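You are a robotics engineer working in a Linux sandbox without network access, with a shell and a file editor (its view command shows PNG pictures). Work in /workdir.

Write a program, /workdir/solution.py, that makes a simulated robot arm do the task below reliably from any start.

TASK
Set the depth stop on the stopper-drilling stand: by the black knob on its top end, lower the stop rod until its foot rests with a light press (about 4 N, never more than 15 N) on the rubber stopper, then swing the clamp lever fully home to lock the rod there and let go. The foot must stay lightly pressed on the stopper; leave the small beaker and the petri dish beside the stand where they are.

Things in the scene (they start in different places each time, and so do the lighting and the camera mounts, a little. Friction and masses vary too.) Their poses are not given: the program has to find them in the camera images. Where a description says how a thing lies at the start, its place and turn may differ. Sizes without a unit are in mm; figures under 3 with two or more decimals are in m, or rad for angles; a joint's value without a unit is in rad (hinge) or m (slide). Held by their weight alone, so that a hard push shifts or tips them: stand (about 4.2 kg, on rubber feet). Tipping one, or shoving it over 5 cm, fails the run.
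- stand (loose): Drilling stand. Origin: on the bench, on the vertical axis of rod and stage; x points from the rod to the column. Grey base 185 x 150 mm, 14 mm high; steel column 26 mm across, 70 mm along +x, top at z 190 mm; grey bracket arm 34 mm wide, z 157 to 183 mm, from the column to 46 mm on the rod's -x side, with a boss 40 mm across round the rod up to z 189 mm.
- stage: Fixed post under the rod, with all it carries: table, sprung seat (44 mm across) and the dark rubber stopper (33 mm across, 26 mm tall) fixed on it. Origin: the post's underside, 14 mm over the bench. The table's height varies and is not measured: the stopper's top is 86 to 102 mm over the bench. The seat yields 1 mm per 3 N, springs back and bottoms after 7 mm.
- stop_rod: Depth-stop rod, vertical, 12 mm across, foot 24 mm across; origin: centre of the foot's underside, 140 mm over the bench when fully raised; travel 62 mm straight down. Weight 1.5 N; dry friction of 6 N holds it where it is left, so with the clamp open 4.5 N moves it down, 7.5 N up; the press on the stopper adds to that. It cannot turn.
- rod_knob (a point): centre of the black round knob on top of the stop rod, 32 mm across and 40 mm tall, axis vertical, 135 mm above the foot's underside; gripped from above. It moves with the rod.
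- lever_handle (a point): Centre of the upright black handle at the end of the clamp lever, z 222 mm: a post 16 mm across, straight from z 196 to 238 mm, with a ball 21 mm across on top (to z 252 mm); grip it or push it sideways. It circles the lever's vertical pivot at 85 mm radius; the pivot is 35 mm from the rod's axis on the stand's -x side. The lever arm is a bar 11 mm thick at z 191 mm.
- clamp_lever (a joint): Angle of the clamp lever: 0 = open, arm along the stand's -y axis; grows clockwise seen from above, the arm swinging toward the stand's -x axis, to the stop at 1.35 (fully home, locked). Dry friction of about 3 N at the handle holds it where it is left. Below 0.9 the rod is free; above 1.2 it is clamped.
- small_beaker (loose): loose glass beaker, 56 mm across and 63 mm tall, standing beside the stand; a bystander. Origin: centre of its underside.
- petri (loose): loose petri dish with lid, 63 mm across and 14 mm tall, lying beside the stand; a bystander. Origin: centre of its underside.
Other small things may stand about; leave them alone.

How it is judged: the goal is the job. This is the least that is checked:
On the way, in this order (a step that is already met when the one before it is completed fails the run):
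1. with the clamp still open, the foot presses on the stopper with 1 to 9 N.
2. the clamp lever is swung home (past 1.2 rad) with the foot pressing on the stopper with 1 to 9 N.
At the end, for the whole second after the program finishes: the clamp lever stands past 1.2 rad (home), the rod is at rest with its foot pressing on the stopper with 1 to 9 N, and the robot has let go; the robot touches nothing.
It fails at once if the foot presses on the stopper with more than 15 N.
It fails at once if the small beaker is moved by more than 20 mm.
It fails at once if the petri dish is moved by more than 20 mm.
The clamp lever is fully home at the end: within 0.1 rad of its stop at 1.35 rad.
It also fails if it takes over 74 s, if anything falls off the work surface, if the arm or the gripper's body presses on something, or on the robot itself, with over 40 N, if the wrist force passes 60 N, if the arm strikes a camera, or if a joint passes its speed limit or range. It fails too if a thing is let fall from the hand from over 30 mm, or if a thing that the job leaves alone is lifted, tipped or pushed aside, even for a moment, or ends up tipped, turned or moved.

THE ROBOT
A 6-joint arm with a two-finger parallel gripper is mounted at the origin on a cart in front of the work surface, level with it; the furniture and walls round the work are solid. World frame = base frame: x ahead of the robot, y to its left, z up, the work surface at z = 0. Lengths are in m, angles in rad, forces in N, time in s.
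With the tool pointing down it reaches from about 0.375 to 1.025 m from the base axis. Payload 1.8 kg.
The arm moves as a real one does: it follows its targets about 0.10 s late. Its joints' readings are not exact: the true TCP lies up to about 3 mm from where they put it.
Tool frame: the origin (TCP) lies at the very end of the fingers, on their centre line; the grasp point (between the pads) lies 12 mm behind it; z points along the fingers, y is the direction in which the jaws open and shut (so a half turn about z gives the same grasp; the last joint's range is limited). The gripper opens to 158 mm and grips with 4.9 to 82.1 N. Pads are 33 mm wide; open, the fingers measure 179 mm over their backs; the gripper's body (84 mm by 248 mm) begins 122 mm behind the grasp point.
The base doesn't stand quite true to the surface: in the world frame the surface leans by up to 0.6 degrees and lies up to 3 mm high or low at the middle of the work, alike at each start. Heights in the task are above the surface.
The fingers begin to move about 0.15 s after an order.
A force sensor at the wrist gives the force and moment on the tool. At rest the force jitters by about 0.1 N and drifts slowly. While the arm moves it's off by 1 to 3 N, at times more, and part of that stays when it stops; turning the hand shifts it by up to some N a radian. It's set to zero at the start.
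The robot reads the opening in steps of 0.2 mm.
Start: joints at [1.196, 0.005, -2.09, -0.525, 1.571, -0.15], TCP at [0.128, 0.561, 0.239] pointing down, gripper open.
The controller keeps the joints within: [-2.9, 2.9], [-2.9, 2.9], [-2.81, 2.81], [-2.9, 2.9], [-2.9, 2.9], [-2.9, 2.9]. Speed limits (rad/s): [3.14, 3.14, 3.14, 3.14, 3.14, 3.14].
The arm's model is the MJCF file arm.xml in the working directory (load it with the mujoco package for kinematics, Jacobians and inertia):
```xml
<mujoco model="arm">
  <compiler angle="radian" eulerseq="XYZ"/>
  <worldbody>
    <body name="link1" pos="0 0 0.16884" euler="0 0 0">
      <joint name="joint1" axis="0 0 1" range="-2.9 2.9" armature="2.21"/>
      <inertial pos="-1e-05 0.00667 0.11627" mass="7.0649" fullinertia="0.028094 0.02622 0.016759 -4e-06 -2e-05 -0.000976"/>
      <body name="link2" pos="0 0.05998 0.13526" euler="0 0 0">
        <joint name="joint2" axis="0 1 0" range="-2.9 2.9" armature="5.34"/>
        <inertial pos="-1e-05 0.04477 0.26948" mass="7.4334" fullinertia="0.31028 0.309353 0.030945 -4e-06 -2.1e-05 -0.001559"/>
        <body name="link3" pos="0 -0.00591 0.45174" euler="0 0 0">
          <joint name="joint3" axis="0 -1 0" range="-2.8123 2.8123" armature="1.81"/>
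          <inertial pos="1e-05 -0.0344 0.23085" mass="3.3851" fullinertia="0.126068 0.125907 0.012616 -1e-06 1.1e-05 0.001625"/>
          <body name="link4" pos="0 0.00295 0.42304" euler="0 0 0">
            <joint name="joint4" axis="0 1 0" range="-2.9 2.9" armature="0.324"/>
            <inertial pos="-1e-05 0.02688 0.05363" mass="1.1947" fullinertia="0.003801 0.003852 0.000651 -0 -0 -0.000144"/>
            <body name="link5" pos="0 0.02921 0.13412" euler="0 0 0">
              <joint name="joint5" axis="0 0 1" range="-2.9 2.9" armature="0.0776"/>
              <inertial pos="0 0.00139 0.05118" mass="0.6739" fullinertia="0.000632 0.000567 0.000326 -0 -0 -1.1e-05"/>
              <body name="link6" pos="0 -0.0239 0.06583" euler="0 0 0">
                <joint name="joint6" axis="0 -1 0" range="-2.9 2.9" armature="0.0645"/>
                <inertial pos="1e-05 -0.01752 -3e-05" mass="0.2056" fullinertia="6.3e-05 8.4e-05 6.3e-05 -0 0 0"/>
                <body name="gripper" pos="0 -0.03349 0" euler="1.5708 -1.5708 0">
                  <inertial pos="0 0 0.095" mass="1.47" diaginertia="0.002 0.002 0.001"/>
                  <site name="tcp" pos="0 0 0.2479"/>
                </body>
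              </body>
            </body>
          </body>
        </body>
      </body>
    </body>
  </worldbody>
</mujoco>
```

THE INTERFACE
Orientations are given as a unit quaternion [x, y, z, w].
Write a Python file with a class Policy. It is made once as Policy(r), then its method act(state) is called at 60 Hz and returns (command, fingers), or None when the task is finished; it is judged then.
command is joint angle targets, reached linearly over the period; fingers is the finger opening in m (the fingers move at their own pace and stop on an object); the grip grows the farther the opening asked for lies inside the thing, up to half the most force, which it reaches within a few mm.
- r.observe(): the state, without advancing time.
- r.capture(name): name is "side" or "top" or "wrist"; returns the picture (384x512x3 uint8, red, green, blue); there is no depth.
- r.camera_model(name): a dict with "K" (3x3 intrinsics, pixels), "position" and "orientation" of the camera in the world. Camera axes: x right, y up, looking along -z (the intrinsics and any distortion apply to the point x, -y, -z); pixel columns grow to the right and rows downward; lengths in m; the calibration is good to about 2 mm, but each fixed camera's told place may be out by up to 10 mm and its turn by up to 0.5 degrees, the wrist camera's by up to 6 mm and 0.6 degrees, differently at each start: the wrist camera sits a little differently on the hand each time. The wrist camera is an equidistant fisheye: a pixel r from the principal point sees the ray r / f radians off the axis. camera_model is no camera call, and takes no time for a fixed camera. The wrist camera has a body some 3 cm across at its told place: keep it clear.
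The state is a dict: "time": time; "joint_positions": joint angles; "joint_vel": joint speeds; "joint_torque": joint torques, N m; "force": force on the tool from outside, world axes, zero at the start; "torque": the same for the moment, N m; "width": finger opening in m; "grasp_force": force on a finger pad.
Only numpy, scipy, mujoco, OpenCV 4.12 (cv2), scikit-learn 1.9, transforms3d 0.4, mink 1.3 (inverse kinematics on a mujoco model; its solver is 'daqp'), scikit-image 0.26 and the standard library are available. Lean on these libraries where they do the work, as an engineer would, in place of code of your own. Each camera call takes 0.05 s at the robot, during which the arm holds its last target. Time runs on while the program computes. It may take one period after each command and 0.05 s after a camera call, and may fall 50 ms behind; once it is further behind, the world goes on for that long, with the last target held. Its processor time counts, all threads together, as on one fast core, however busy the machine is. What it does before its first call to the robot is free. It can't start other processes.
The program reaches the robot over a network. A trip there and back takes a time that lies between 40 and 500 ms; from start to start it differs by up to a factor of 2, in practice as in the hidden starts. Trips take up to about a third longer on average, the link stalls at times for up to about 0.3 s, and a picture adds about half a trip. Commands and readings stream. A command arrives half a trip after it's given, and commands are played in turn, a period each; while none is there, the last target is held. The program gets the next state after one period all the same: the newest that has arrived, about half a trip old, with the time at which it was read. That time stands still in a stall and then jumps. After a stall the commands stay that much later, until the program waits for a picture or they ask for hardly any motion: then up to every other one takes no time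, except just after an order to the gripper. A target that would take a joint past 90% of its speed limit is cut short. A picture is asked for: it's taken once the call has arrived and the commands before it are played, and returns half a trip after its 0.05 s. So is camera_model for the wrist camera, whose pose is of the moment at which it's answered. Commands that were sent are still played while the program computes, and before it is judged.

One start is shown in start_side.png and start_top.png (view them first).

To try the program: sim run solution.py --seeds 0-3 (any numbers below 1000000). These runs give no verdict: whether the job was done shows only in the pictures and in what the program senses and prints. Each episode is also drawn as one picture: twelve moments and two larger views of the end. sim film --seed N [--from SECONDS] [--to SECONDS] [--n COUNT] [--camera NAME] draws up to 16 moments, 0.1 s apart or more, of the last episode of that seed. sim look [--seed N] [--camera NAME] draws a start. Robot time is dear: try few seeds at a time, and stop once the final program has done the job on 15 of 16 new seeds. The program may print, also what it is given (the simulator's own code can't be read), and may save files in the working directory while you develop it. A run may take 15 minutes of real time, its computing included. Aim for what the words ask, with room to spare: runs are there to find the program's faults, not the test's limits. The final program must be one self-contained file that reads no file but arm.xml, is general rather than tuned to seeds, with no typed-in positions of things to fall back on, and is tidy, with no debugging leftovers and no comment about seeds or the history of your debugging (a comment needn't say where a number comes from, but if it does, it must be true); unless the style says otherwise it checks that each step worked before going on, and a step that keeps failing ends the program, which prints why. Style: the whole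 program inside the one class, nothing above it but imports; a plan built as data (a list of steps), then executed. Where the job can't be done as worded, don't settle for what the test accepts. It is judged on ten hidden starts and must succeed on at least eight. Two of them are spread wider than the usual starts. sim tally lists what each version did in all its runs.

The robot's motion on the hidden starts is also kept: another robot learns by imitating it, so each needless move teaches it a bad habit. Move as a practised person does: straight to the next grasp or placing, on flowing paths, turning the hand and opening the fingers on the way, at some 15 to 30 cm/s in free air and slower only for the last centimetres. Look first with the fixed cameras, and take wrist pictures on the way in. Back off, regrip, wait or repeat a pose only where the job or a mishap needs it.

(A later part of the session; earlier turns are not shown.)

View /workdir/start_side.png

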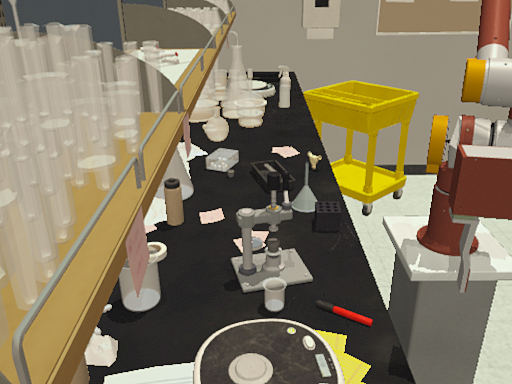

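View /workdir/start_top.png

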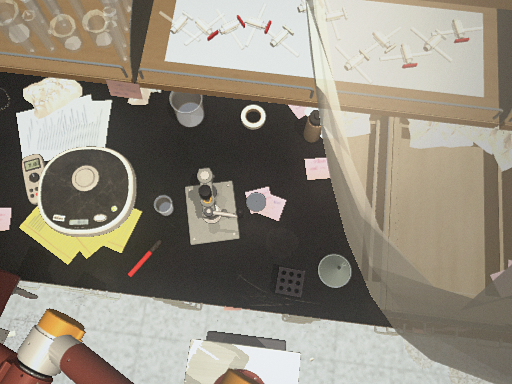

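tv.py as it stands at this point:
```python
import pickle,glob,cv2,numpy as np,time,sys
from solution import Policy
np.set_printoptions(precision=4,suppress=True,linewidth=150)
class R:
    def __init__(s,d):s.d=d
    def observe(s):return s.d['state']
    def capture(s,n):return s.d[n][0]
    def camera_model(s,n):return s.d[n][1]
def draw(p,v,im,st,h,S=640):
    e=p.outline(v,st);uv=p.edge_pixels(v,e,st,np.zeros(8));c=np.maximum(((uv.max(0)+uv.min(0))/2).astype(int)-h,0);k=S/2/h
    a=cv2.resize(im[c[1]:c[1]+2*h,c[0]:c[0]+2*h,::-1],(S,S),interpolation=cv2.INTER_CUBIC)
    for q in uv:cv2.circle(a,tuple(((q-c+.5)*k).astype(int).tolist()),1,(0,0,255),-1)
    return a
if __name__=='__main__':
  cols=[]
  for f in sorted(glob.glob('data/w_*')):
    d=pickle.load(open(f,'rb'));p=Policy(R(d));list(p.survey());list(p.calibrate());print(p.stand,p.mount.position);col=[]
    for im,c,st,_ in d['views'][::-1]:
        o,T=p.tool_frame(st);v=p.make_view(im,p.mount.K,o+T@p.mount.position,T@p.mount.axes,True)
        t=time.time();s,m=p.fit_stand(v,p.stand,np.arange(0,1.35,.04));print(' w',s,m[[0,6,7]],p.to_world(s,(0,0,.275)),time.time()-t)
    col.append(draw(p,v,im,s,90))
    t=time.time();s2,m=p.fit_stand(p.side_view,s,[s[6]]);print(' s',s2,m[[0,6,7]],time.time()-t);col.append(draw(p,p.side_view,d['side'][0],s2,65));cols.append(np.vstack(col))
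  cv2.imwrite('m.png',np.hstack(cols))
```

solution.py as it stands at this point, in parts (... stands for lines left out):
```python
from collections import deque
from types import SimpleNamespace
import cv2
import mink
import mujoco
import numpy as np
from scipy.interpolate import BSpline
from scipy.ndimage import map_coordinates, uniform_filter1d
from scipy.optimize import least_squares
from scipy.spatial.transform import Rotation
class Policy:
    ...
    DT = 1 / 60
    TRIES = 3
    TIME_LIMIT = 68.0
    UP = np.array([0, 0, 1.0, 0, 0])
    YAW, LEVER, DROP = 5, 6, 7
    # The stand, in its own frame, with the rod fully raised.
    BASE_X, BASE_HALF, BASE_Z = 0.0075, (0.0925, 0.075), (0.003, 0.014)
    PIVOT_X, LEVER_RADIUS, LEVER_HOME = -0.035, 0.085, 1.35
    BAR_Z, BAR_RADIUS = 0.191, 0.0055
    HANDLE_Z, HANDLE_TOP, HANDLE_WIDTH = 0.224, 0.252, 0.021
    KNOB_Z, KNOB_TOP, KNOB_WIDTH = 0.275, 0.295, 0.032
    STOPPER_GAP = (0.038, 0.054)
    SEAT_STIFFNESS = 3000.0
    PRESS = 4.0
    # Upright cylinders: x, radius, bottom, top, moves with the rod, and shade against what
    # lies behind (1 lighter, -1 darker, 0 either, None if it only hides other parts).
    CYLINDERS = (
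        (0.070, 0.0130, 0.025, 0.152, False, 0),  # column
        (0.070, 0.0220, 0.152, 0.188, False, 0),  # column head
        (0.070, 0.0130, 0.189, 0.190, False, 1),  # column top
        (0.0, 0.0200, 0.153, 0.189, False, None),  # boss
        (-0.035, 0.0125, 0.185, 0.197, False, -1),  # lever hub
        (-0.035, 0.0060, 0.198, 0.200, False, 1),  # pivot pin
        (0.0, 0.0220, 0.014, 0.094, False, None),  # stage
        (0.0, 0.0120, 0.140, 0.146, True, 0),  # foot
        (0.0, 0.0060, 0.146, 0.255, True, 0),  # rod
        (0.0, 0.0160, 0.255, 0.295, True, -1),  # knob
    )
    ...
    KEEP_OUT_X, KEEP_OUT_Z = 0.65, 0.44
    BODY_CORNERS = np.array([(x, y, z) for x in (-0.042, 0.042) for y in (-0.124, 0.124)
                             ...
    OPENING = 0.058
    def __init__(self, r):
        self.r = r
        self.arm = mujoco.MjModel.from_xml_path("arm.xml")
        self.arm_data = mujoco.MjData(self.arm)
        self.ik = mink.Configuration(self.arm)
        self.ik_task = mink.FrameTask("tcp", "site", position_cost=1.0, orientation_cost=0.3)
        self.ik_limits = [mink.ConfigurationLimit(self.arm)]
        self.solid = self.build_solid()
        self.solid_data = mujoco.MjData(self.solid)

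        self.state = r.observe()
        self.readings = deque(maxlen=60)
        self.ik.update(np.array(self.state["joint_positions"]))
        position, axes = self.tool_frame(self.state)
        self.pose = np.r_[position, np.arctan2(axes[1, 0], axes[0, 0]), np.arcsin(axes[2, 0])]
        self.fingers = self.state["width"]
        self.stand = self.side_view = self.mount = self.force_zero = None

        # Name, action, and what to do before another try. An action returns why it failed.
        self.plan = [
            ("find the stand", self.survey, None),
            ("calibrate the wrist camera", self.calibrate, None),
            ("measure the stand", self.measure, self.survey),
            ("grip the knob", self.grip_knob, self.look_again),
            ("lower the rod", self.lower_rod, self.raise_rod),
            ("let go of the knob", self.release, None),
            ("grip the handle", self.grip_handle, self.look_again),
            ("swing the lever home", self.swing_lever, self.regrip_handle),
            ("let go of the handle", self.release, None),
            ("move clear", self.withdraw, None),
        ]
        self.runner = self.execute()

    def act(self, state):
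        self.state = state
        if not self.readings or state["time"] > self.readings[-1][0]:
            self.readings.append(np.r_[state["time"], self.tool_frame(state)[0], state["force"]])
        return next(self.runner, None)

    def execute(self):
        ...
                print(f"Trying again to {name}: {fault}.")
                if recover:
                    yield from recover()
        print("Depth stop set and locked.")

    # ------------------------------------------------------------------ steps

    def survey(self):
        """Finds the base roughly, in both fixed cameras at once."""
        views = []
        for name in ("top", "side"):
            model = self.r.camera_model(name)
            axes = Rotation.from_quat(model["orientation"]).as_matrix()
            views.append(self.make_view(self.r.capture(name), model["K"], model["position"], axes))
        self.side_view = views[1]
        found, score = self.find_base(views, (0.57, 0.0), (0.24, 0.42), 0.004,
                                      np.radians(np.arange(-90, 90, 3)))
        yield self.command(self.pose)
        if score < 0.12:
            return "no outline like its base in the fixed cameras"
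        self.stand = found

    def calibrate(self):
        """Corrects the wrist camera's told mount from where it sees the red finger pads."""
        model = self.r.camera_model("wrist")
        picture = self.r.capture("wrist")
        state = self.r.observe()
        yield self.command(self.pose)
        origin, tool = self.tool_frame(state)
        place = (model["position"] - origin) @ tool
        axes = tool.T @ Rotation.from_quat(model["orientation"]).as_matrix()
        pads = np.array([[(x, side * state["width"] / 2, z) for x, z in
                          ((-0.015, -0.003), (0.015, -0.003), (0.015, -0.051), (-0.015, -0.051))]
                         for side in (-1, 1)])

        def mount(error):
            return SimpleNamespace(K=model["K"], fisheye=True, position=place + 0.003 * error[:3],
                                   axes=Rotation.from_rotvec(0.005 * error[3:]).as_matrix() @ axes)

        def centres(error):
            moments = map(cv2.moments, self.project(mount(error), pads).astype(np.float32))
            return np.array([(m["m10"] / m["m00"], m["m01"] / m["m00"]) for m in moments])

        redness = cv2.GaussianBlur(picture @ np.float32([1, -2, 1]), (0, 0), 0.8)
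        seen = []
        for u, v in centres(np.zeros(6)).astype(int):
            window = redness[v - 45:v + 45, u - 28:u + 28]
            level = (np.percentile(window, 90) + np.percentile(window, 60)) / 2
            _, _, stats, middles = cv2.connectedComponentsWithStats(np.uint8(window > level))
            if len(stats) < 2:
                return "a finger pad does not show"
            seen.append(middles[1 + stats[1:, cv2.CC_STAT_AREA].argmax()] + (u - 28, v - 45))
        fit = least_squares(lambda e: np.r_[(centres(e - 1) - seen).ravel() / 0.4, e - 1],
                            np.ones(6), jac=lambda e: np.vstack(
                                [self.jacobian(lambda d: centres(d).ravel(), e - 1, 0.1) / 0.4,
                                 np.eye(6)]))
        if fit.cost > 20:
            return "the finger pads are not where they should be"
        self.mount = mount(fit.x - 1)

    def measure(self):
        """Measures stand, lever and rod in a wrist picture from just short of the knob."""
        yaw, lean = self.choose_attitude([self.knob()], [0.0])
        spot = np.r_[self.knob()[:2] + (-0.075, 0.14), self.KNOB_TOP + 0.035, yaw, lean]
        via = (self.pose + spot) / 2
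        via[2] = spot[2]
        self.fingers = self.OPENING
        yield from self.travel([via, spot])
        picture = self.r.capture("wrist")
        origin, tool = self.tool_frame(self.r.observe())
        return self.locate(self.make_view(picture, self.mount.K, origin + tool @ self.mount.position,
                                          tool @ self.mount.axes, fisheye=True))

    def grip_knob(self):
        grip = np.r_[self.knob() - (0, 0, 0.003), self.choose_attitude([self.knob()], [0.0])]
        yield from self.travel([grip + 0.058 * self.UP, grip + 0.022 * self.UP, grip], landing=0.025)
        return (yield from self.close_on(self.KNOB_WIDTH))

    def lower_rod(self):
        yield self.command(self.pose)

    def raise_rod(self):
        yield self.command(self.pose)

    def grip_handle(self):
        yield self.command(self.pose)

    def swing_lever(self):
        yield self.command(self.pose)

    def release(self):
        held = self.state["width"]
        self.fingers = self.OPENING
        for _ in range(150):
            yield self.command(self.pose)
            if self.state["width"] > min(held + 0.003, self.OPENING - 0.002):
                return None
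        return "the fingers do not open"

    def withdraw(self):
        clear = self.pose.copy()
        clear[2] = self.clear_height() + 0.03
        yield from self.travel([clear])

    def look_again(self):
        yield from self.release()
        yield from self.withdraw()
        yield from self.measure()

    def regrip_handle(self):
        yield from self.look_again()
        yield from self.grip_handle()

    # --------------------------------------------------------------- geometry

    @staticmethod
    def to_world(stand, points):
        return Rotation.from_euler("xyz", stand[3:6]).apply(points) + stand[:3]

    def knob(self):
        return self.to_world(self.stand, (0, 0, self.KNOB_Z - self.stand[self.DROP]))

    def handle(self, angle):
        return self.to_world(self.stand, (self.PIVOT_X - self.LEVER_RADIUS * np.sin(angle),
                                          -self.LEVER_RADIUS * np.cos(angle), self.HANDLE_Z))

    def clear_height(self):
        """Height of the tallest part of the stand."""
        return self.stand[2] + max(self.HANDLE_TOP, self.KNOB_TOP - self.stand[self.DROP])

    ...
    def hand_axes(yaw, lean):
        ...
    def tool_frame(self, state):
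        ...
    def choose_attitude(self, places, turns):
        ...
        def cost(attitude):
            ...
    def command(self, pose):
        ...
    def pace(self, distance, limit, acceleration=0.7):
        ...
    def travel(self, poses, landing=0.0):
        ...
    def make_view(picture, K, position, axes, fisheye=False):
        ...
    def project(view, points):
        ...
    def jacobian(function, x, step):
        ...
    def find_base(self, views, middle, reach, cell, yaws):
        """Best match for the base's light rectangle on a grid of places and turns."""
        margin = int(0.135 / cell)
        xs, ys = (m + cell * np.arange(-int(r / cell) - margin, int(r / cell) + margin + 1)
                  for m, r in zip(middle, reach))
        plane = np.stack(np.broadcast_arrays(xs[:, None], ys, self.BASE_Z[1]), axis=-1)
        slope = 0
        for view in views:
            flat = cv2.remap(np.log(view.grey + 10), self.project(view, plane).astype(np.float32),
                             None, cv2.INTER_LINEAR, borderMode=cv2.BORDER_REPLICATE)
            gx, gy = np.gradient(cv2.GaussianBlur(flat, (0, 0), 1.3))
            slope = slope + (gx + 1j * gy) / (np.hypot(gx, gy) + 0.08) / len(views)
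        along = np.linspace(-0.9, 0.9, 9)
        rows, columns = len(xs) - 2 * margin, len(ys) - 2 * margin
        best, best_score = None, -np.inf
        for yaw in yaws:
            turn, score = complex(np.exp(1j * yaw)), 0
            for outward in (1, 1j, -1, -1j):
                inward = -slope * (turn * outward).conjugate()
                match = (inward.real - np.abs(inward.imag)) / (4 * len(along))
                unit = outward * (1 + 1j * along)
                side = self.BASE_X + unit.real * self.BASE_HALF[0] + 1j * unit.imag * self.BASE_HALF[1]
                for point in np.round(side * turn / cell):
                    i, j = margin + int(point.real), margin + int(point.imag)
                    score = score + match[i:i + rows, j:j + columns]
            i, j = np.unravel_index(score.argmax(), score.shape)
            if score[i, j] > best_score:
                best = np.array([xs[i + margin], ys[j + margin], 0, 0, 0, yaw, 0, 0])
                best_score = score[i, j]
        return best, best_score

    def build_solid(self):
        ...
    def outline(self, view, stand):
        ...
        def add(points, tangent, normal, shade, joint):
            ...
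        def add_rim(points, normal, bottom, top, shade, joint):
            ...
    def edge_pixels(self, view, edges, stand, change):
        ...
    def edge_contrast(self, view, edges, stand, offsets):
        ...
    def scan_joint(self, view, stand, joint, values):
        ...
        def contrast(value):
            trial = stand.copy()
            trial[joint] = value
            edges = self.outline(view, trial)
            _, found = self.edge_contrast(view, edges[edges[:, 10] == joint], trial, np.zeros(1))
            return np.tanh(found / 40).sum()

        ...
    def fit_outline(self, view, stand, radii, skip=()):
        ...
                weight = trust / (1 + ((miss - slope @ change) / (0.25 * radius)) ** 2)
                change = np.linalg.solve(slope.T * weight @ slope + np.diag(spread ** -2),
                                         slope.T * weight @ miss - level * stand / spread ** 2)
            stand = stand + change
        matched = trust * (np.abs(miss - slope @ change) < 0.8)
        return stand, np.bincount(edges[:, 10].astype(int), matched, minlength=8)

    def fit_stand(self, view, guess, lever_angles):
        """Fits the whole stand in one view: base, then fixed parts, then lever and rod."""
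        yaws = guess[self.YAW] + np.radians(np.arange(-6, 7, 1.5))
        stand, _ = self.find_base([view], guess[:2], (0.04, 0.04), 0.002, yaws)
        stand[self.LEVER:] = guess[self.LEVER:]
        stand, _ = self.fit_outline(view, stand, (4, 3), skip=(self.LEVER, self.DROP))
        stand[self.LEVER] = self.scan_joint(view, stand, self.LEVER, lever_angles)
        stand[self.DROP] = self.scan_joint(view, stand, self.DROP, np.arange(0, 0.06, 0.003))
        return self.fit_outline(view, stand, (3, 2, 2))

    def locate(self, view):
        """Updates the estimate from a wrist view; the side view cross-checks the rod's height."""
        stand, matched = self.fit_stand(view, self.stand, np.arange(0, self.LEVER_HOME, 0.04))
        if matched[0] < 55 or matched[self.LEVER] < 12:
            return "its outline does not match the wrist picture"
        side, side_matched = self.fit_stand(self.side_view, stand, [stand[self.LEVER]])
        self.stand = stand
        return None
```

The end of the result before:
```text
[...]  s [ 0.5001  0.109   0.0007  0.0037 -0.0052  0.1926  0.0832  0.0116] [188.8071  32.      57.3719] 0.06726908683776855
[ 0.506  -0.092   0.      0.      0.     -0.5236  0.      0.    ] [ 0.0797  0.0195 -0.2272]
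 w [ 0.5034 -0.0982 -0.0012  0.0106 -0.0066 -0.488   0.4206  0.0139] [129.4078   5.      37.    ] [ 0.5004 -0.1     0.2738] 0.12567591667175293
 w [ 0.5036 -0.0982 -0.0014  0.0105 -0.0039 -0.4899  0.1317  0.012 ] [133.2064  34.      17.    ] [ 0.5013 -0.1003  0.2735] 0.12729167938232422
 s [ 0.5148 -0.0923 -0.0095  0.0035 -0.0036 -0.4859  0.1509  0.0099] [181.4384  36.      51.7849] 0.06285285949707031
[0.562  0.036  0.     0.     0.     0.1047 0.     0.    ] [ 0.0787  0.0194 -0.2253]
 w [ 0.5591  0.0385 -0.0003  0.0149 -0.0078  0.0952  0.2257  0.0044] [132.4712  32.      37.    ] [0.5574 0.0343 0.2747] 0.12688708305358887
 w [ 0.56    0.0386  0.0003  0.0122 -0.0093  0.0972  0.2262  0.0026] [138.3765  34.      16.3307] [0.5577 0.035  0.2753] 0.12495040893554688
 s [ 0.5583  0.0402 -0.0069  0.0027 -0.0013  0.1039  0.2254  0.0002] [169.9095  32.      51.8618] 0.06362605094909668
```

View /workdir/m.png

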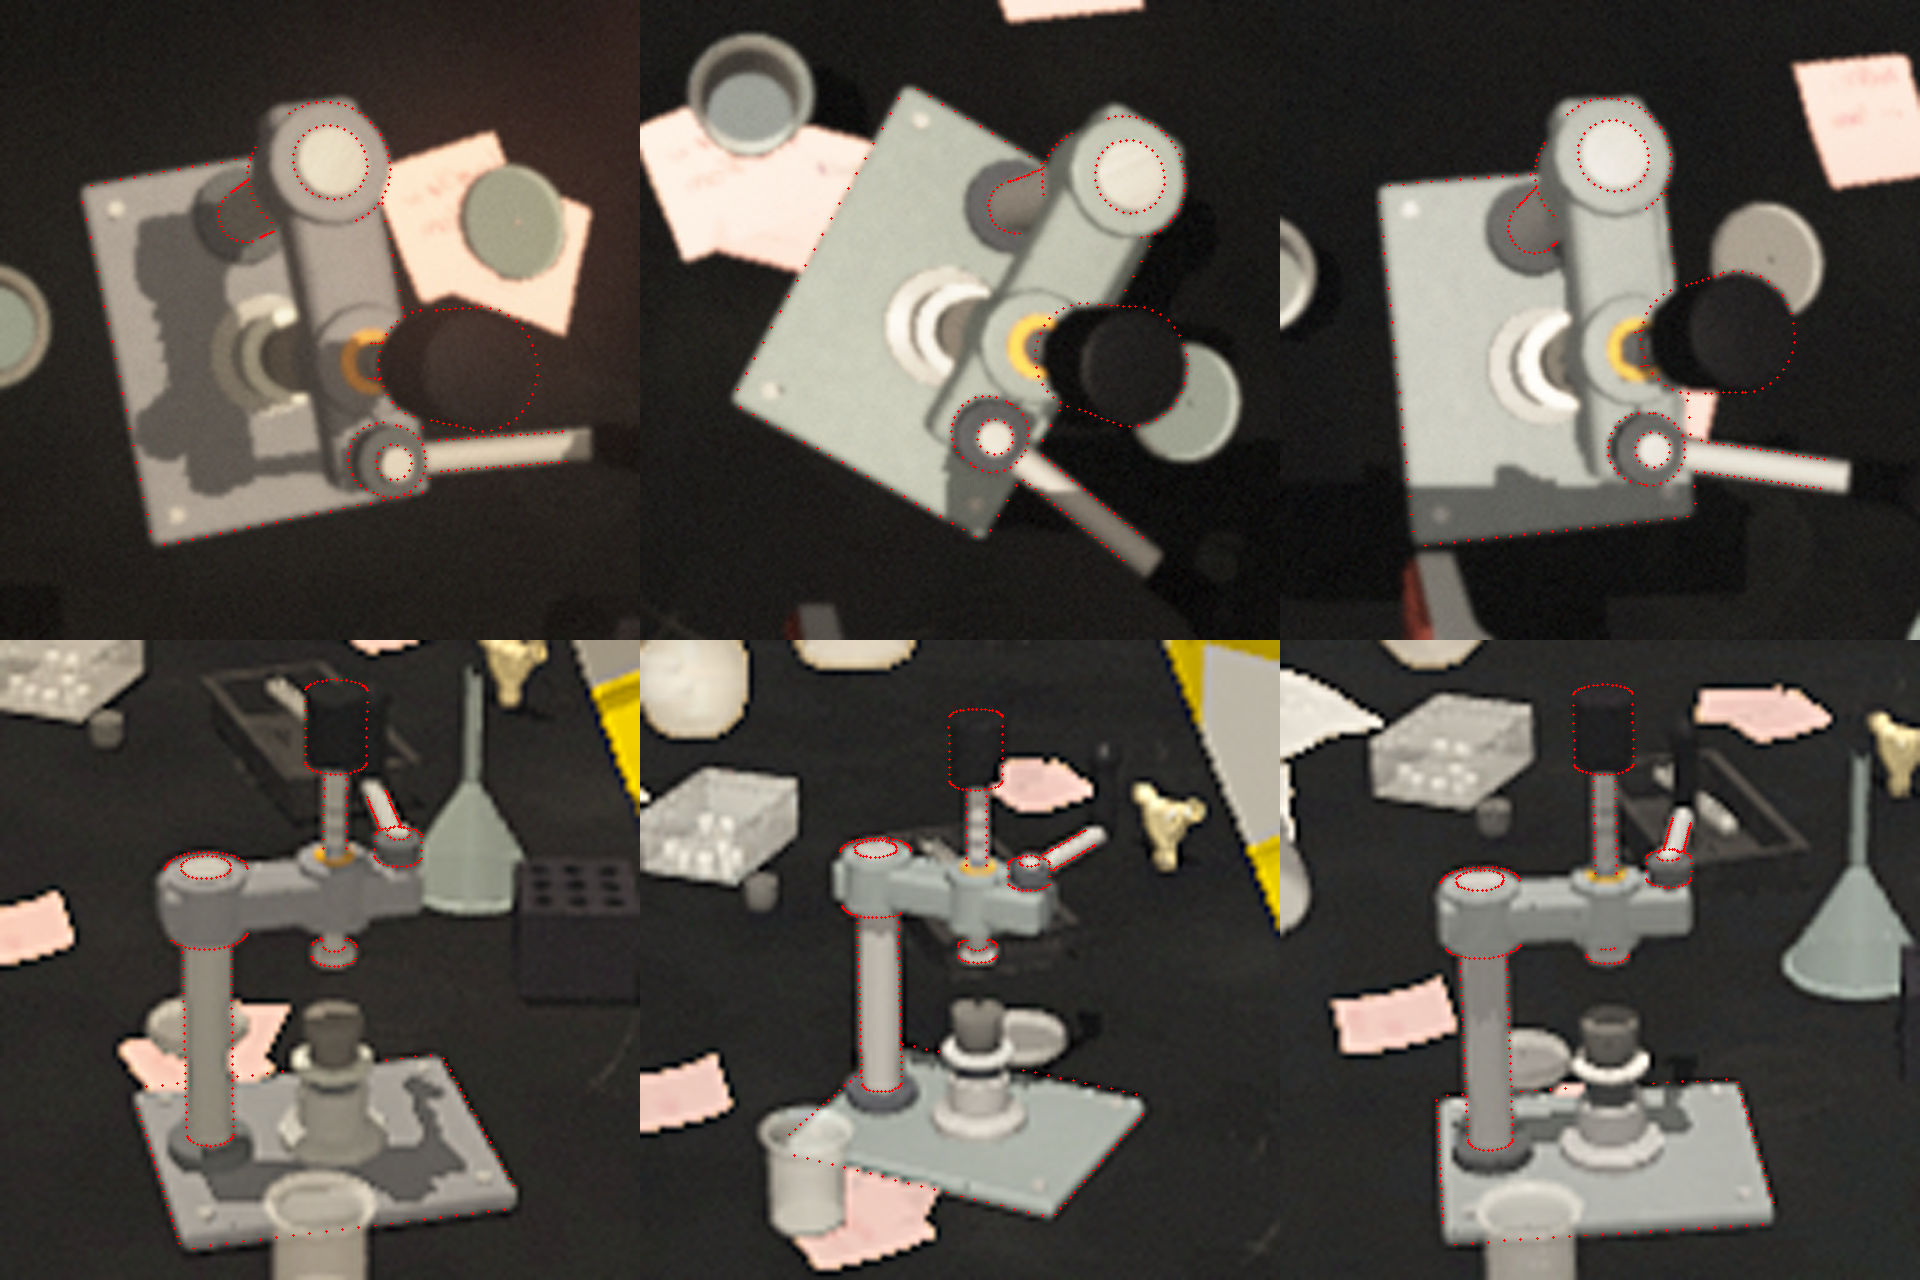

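```bash
cd /workdir; cat > ed.py <<'E'
import re
s=open('solution.py').read()
def rep(a,b):
    global s
    assert s.count(a)==1,(s.count(a),a); s=s.replace(a,b)
def between(a,b,new):
    global s
    i=s.index(a);j=s.index(b,i) if b else len(s);s=s[:i]+new+s[j:]
def save(): open('solution.py','w').write(s)
E
cat > e1.py <<'E'
from ed import *
between('    def survey','    def calibrate','''    def survey(self):
        """Finds the base in both fixed cameras at once, then the rod's height from the side."""
        views = []
        for name in ("top", "side"):
            model = self.r.camera_model(name)
            axes = Rotation.from_quat(model["orientation"]).as_matrix()
            views.append(self.make_view(self.r.capture(name), model["K"], model["position"], axes))
        for group in (views, views[1:]):
            guess = self.find_base(group, (0.57, 0.0), (0.24, 0.42), 0.004,
                                   np.radians(np.arange(-90, 90, 3)))
            stand, matched = self.fit_stand(views[1], guess)
            if matched[0] > 120 and matched[self.DROP] > 25:
                self.stand = stand
                return None
        yield self.command(self.pose)
        return "nothing with its outline shows in the fixed cameras"

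''')
rep("self.stand = self.side_view = self.mount = self.force_zero = None","self.stand = self.mount = self.force_zero = None\n        self.drop_doubt = 0.0")
rep("(-0.075, 0.14)","(-0.07, 0.055)")
between('        return self.locate(','    def grip_knob','''        view = self.make_view(picture, self.mount.K, origin + tool @ self.mount.position,
                              tool @ self.mount.axes, fisheye=True)
        stand, matched = self.fit_stand(view, self.stand)
        if matched[0] < 80 or matched[self.LEVER] < 14:
            return "its outline does not match the wrist picture"
        # From above the rod's height shows only roughly, so it serves as a cross-check.
        self.drop_doubt = max(abs(stand[self.DROP] - self.stand[self.DROP]) - 0.005, 0)
        stand[self.DROP] = self.stand[self.DROP]
        self.stand = stand

''')
between('\n    def locate',None,'')
rep("return best, best_score","return best")
rep("stand, _ = self.find_base([view]","stand = self.find_base([view]")
rep("def fit_stand(self, view, guess, lever_angles)","def fit_stand(self, view, guess)")
rep("self.LEVER, lever_angles)","self.LEVER, np.arange(0, 1.4, 0.05))")
rep("np.arange(0, 0.06, 0.003)","np.arange(0, 0.06, 0.004)")
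rep('''            _, found = self.edge_contrast(view, edges[edges[:, 10] == joint], trial, np.zeros(1))
            return np.tanh(found / 40).sum()''','''            _, found = self.edge_contrast(view, edges[edges[:, 10] == joint], trial,
                                          np.array([-0.7, 0, 0.7]))
            return (np.tanh(found.max(axis=1) / 40) - 0.15).sum()''')
between('    def lower_rod','    def release','''    def lower_rod(self):
        """Slides the rod down, feels for the stopper and stops at the wanted press."""
        top = self.pose.copy()
        nearest, farthest = np.subtract(self.STOPPER_GAP, self.stand[self.DROP])
        margin = 0.003 + self.drop_doubt
        press = yield from self.slide(lambda s: top - s * self.UP, nearest - margin,
                                      farthest + margin + 0.004, 0.05, self.PRESS,
                                      self.SEAT_STIFFNESS)
        self.stand[self.DROP] += top[2] - self.pose[2]
        if abs(press - self.PRESS) > 2:
            return f"the foot presses with {press:.1f} N"

    def raise_rod(self):
        yield from self.travel([self.pose + 0.012 * self.UP], landing=0.02)
        self.stand[self.DROP] -= 0.012
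        self.drop_doubt += 0.003

    def grip_handle(self):
        """Hops over to the handle and grips its ball."""
        angles = np.linspace(self.stand[self.LEVER], self.LEVER_HOME, 6)
        places = [self.handle(angle) for angle in angles]
        over = np.r_[places[0][:2], self.clear_height() + 0.032]
        attitude = self.choose_attitude([over, *places], [0, *(angles[0] - angles)])
        grip, over, rise = np.r_[places[0], attitude], np.r_[over, attitude], self.pose.copy()
        rise[2] = over[2]
        lift = [(self.pose + rise) / 2, rise] if self.pose[2] < self.clear_height() + 0.02 else []
        yield from self.travel([*lift, over, (over + grip) / 2, grip], landing=0.02)
        return (yield from self.close_on(self.HANDLE_WIDTH))

    def swing_lever(self):
        """Carries the handle round its pivot, turning the hand with it, until the stop is felt."""
        start, angle = self.pose.copy(), self.stand[self.LEVER]

        def arc(s):
            turn = s / self.LEVER_RADIUS
            return start + np.r_[self.handle(angle + turn) - self.handle(angle), -turn, 0]

        length = (self.LEVER_HOME - angle) * self.LEVER_RADIUS
        push = yield from self.slide(arc, length - 0.003, length + 0.007, 0.1, self.STOP_PUSH,
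                                     self.STOP_STIFFNESS)
        self.stand[self.LEVER] += start[3] - self.pose[3]
        if abs(self.state["width"] - self.HANDLE_WIDTH) > 0.006:
            return "the handle slipped from the fingers"
        if push < self.STOP_PUSH / 2 or self.stand[self.LEVER] < self.LEVER_HOME - 0.05:
            return f"no stop felt at home (lever at {self.stand[self.LEVER]:.2f} rad)"

''')
rep("    PRESS = 4.0\n","    PRESS, STOP_PUSH = 4.0, 2.5\n")
rep("SEAT_STIFFNESS = 3000.0","SEAT_STIFFNESS, STOP_STIFFNESS = 3000.0, 5000.0")
rep("    #CONTACT\n",'''    # ---------------------------------------------------------------- contact

    def sensed(self, count):
        """Mean TCP position and force over the newest readings."""
        mean = np.mean(list(self.readings)[-count:], axis=0)
        return mean[1:4], mean[4:] - self.force_zero

    def give_way(self, heading):
        """A period's small level shift that eases the force across the heading."""
        force = self.sensed(3)[1] * (1, 1, 0)
        force -= (force @ heading) * heading
        size = np.linalg.norm(force) + 1e-9
        speed = np.clip(0.0005 * (size - 1.0), 0, 0.003)
        return np.r_[force / size * speed * self.DT * self.fresh, 0, 0]

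    def close_on(self, width):
        """Closes gently, letting the hand centre itself on the thing, and checks the grip."""
        self.fingers = width + 0.007
        for _ in range(120):
            yield self.command(self.pose)
            if self.state["width"] < width + 0.012:
                break
        self.force_zero += self.sensed(4)[1]
        held = 0
        for _ in range(150):
            self.fingers = max(self.fingers - 0.025 * self.DT, width - 0.005)
            yield self.command(self.pose + self.give_way(np.zeros(3)))
            held = held + self.fresh if self.state["grasp_force"] > 15 else 0
            if held > 6:
                break
        if not held or abs(self.state["width"] - width) > 0.004:
            return f"the fingers closed to {self.state['width'] * 1000:.0f} mm"

    def slide(self, path, free, length, speed, wanted, stiffness):
        """Drives a held part along path(s) until it meets `wanted` newtons over its friction.

        The first `free` metres are known to be clear. After that the target never leads the
        newest reading by more than the force still missing allows, so a slow link only slows
        the hand. Friction and sensor offset are read while sliding, just before the contact.
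        Returns the force reached.
        """
        shift, origin = np.zeros(5), self.sensed(1)[0] - path(0)[:3]

        def heading(s):
            return (path(s + 1e-4) - path(s))[:3] / 1e-4

        distance = np.linspace(0, max(free - 0.002, 0.002), 60)
        for s in self.pace(distance, np.full(60, speed), 3 * speed)[:-6]:
            shift += self.give_way(heading(s))
            yield self.command(path(s) + shift)

        track, extra, settled = [], 0.0, 0
        while settled < 10 and self.state["time"] < self.TIME_LIMIT:
            position, force = self.sensed(3)
            reached = s + (position - origin - self.pose[:3]) @ heading(s)
            resistance = -force @ heading(s)
            if self.fresh and reached > 0.001:
                track.append((reached, resistance))
            before = [f for at, f in track if reached - 0.0055 < at < reached - 0.0025]
            extra = resistance - np.median(before) if before else 0.0
            goal = min(reached + (wanted - extra) / stiffness, length)
            s += np.clip(8 * (goal - s), -0.004 * (extra > wanted), 0.007) * self.DT
            done = abs(extra - wanted) < 0.5 or s > length - 0.0002
            settled = settled + self.fresh if done else 0
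            shift += self.give_way(heading(s))
            yield self.command(path(s) + shift)
        return extra
''')
rep('''        if not self.readings or state["time"] > self.readings[-1][0]:''','''        self.fresh = bool(not self.readings or state["time"] > self.readings[-1][0])
        if self.fresh:''')
rep("self.stand = self.mount = self.force_zero = None","self.fresh = True\n        self.force_zero = np.zeros(3)\n        self.stand = self.mount = None")
save()
E
python e1.py; cat > tv2.py <<'E'
from tv import *
for f in sorted(glob.glob('data/w_*')):
    d=pickle.load(open(f,'rb'));p=Policy(R(d));list(p.survey());list(p.calibrate());print(p.stand,p.mount.position)
    for im,c,st,_ in d['views'][::-1]:
        o,T=p.tool_frame(st);v=p.make_view(im,p.mount.K,o+T@p.mount.position,T@p.mount.axes,True)
        t=time.time();s,m=p.fit_stand(v,p.stand);print(' w',s,m[[0,6,7]],p.to_world(s,(0,0,.275)),time.time()-t)
L=pickle.load(open('looks.pkl','rb'));ims=[]
class P(Policy):
    def fit_stand(s,v,g):
        s.last=(v,)+super().fit_stand(v,g);print(k,s.last[1],s.last[2][[0,6,7]].round());return s.last[1:]
for k,e in L.items():
    e['state']=d['state'];p=P(R(e));list(p.survey());ims.append(draw(p,p.last[0],e['side'][0],p.last[1],65,330)[:,70:265])
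cv2.imwrite('m.png',np.vstack([np.hstack(ims[i*10:i*10+10]) for i in range(6)]))
E
python tv2.py
```

View /workdir/m.png

```text
[ 0.5001  0.109   0.0007  0.0037 -0.0051  0.1927  0.0829  0.0116] [ 0.0784  0.024  -0.2257]
 w [ 0.5028  0.1168 -0.0018  0.0063 -0.0087  0.209   0.099   0.0138] [128.7782  23.      39.    ] [0.5009 0.1147 0.2732] 0.11906599998474121
 w [ 0.5035  0.1168 -0.0003  0.0027 -0.0069  0.2076  0.1073  0.004 ] [132.161  35.     21.158] [0.5018 0.1156 0.2747] 0.1120598316192627
[ 0.5148 -0.0919 -0.0094  0.0035 -0.0038 -0.4858  0.1468  0.0096] [ 0.0797  0.0195 -0.2272]
 w [ 0.5034 -0.0983 -0.0014  0.0108 -0.0067 -0.4879  0.1287  0.0137] [134.4098  18.6779  38.    ] [ 0.5004 -0.1     0.2736] 0.11414074897766113
 w [ 0.5036 -0.0982 -0.0014  0.0104 -0.004  -0.4897  0.1311  0.012 ] [132.2287  34.      17.    ] [ 0.5013 -0.1002  0.2736] 0.11899733543395996
[ 0.5583  0.0403 -0.0068  0.0027 -0.0013  0.104   0.2256  0.0003] [ 0.0787  0.0194 -0.2253]
 w [ 0.5591  0.0386 -0.0003  0.015  -0.0078  0.0951  0.2256  0.0043] [134.474  32.     38.   ] [0.5574 0.0343 0.2747] 0.11295127868652344
 w [ 0.56    0.0386  0.0004  0.0121 -0.0092  0.0972  0.2269  0.0026] [136.4334  34.      16.3449] [0.5578 0.035  0.2753] 0.11461925506591797
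0 [ 0.5583  0.0435 -0.0019  0.0029 -0.0022  0.1014  0.2265 -0.0003] [169.  32.  52.]
1 [ 0.5002  0.11    0.0012  0.0039 -0.0063  0.1942  0.0802  0.0116] [191.  32.  59.]
2 [ 0.5144 -0.0934 -0.0089  0.0034 -0.0039 -0.487   0.1444  0.0097] [185.  36.  49.]
3 [ 0.5113 -0.0605  0.0031  0.0034 -0.0057  0.2788  0.2349  0.009 ] [172.  30.  41.]
4 [ 0.5827 -0.0774 -0.0051  0.0031  0.0012 -0.4996  0.2466  0.0122] [137.  32.  51.]
5 [ 0.5808  0.0795  0.0018  0.0035 -0.0056 -0.0634  0.2801  0.0138] [173.  34.  60.]
6 [ 0.4809 -0.1219 -0.0016  0.0045 -0.0006 -0.0075  0.2338  0.0134] [198.  30.  68.]
7 [ 0.5424 -0.0239 -0.0073  0.0035  0.0023 -0.7005  0.1109  0.0081] [175.  33.  37.]
8 [ 0.5229  0.1534 -0.0043  0.0018 -0.0055  0.4292  0.2488  0.0026] [176.  32.  49.]
9 [ 0.5691 -0.0168  0.0033  0.0028 -0.009   0.192   0.3151  0.0124] [160.  32.  40.]
10 [ 0.5343 -0.0324 -0.0096  0.0034  0.0012 -0.5645  0.2269  0.0113] [187.  35.  48.]
11 [ 0.512  -0.1006  0.0014  0.0028  0.0085 -0.3444  0.0277  0.0025] [194.  31.  48.]
12 [ 0.567   0.2359  0.0021  0.0082 -0.0089 -0.3251  0.1568  0.0034] [169.  36.  63.]
13 [ 0.5667  0.0204  0.0071  0.0048 -0.0061 -0.0341  0.2351  0.0049] [189.  33.  49.]
14 [ 0.5524 -0.0177 -0.004   0.0026 -0.0059  0.8032  0.1217  0.0115] [183.  21.  47.]
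15 [ 0.5824  0.0336  0.0049  0.0081 -0.009  -0.5125  0.0083  0.014 ] [190.  36.  57.]
16 [ 0.542   0.08    0.0017  0.0035 -0.0069 -0.1196  0.2787  0.0107] [191.  34.  57.]
17 [ 0.5762 -0.0231 -0.0021  0.0042 -0.0009 -0.1242  0.2204  0.0141] [191.  33.  52.]
18 [ 0.5312  0.0832  0.0011  0.0031 -0.0013 -0.0815  0.2811  0.0129] [178.  34.  72.]
19 [ 0.5713  0.1221  0.0134  0.0051  0.0011 -0.3449  0.167   0.0087] [167.  34.  46.]
20 [ 0.4753 -0.023   0.0028  0.0027 -0.0101  0.0735  0.0283  0.0001] [176.  31.  49.]
21 [ 0.5343 -0.0483  0.0089  0.003  -0.006  -0.1718  0.28    0.0034] [161.  35.  38.]
22 [ 0.5637 -0.1941 -0.0041  0.0032  0.002  -0.1051  0.0676  0.0044] [165.  30.  55.]
23 [ 0.6078  0.088  -0.003   0.0037  0.0006 -0.2179  0.0814  0.0066] [185.  33.  58.]
24 [ 0.4792 -0.0821  0.0025  0.0033 -0.0019 -0.176   0.2196 -0.001 ] [190.  33.  62.]
25 [ 0.4519 -0.13   -0.0022  0.0036 -0.0033  0.0788  0.0512  0.0105] [164.  30.  57.]
26 [ 0.6035  0.0077  0.0079  0.0039 -0.0099  0.2146  0.093   0.0065] [174.  31.  51.]
27 [ 0.4859 -0.1061 -0.0023  0.0028 -0.0014 -0.0678  0.0776  0.0129] [191.  30.  69.]
28 [ 0.5314  0.1116 -0.003   0.0025  0.0085 -0.3481  0.2507 -0.0004] [194.  35.  56.]
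29 [ 0.5623 -0.0576 -0.0069  0.003   0.0035 -0.1267  0.1594  0.0125] [204.  29.  51.]
30 [ 0.4767  0.1024  0.0095  0.0059 -0.0002  0.2414  0.1602  0.0048] [187.  31.  56.]
31 [ 0.5501 -0.1672 -0.0004  0.0042 -0.0013 -0.1547  0.1081  0.0033] [166.  31.  68.]
32 [ 0.4996  0.038  -0.0008  0.0015 -0.0083  0.1549  0.1093  0.0122] [152.  31.  56.]
33 [ 0.5211  0.0793 -0.0002  0.0024 -0.0062  0.1534  0.0165  0.0035] [179.  32.  54.]
34 [ 0.5789 -0.0151 -0.0041  0.0026 -0.013   0.0696  0.2529  0.0022] [184.  32.  50.]
35 [ 0.4669 -0.0038 -0.003   0.001  -0.0018  0.5166 -0.0399  0.006 ] [159.  19.  40.]
36 [ 0.5067 -0.0353  0.0058  0.005   0.0033 -0.2906  0.0505  0.0132] [171.  31.  55.]
37 [ 0.5537  0.1078  0.0149  0.0046 -0.0084 -0.0571  0.215  -0.001 ] [157.  32.  50.]
38 [ 0.5655 -0.1052  0.006   0.0047  0.0025 -0.1233  0.1308  0.0083] [153.  31.  61.]
39 [ 0.4964  0.0844 -0.0018  0.0029 -0.0033 -0.1989  0.0775  0.0021] [164.  33.  58.]
40 [ 0.5326  0.1152  0.0076  0.0036 -0.0028 -0.0899  0.0164 -0.0008] [171.  33.  58.]
41 [ 0.5333  0.0094 -0.0066  0.0022 -0.0026  0.3111  0.1996  0.0062] [190.  23.  45.]
42 [ 0.5348 -0.0236  0.0038  0.0039  0.0008 -0.1849  0.1201  0.0119] [172.  32.  48.]
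43 [ 0.558  -0.0234  0.0027  0.0039 -0.0044  0.777   0.1546  0.003 ] [172.  17.  42.]
44 [ 0.4993 -0.1624  0.0054  0.004  -0.0047  0.5637  1.1609  0.0125] [182.   8.  49.]
45 [ 0.4854 -0.0862 -0.0041  0.0039 -0.0063 -0.2094  0.3066  0.0064] [196.  34.  52.]
46 [ 0.5747 -0.1967 -0.0064  0.0015  0.0015  0.3278  0.2893  0.0013] [150.  31.  62.]
47 [ 0.5476  0.1196  0.0053  0.0044 -0.0173  0.0038  0.1888  0.0121] [188.  32.  60.]
48 [ 0.54   -0.099  -0.0027  0.0031  0.0034  0.2123  0.0692  0.0047] [157.  31.  52.]
49 [ 0.465  -0.0731  0.002   0.003  -0.0081  0.157   0.2723  0.0077] [151.  30.  49.]
50 [ 0.5549  0.0923 -0.0072  0.0026 -0.0036  0.3303  0.0267  0.0005] [170.  32.  58.]
51 [ 0.5429 -0.0723  0.0044  0.0031 -0.0014  0.0277  0.134   0.0108] [164.  31.  57.]
52 [ 0.5931 -0.0138 -0.0084  0.0026  0.0014 -0.3199  0.2781  0.0005] [209.  36.  51.]
53 [ 0.4519  0.092   0.      0.0003 -0.0079  0.8553  1.0337  0.008 ] [190.  27.  43.]
54 [ 0.4801 -0.1148 -0.002   0.0029  0.0014 -0.3251  0.2065 -0.0001] [189.  35.  50.]
55 [ 0.5816  0.0826 -0.0051  0.0034 -0.0008 -0.2672  0.0133  0.0037] [169.  31.  48.]
56 [ 0.5729 -0.2206 -0.0059  0.0025 -0.0013 -0.0702  0.2185  0.0016] [178.  30.  63.]
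57 [ 0.5002 -0.0808  0.0005  0.004  -0.0019 -0.2398  0.1477  0.0134] [191.  34.  57.]
58 [ 0.515   0.1312  0.0018  0.0077 -0.0007 -0.6508  0.0058  0.0041] [189.  28.  57.]
59 [ 0.5443  0.0143  0.0071  0.0057 -0.0013 -0.3901  0.2101  0.0064] [187.  36.  53.]
```

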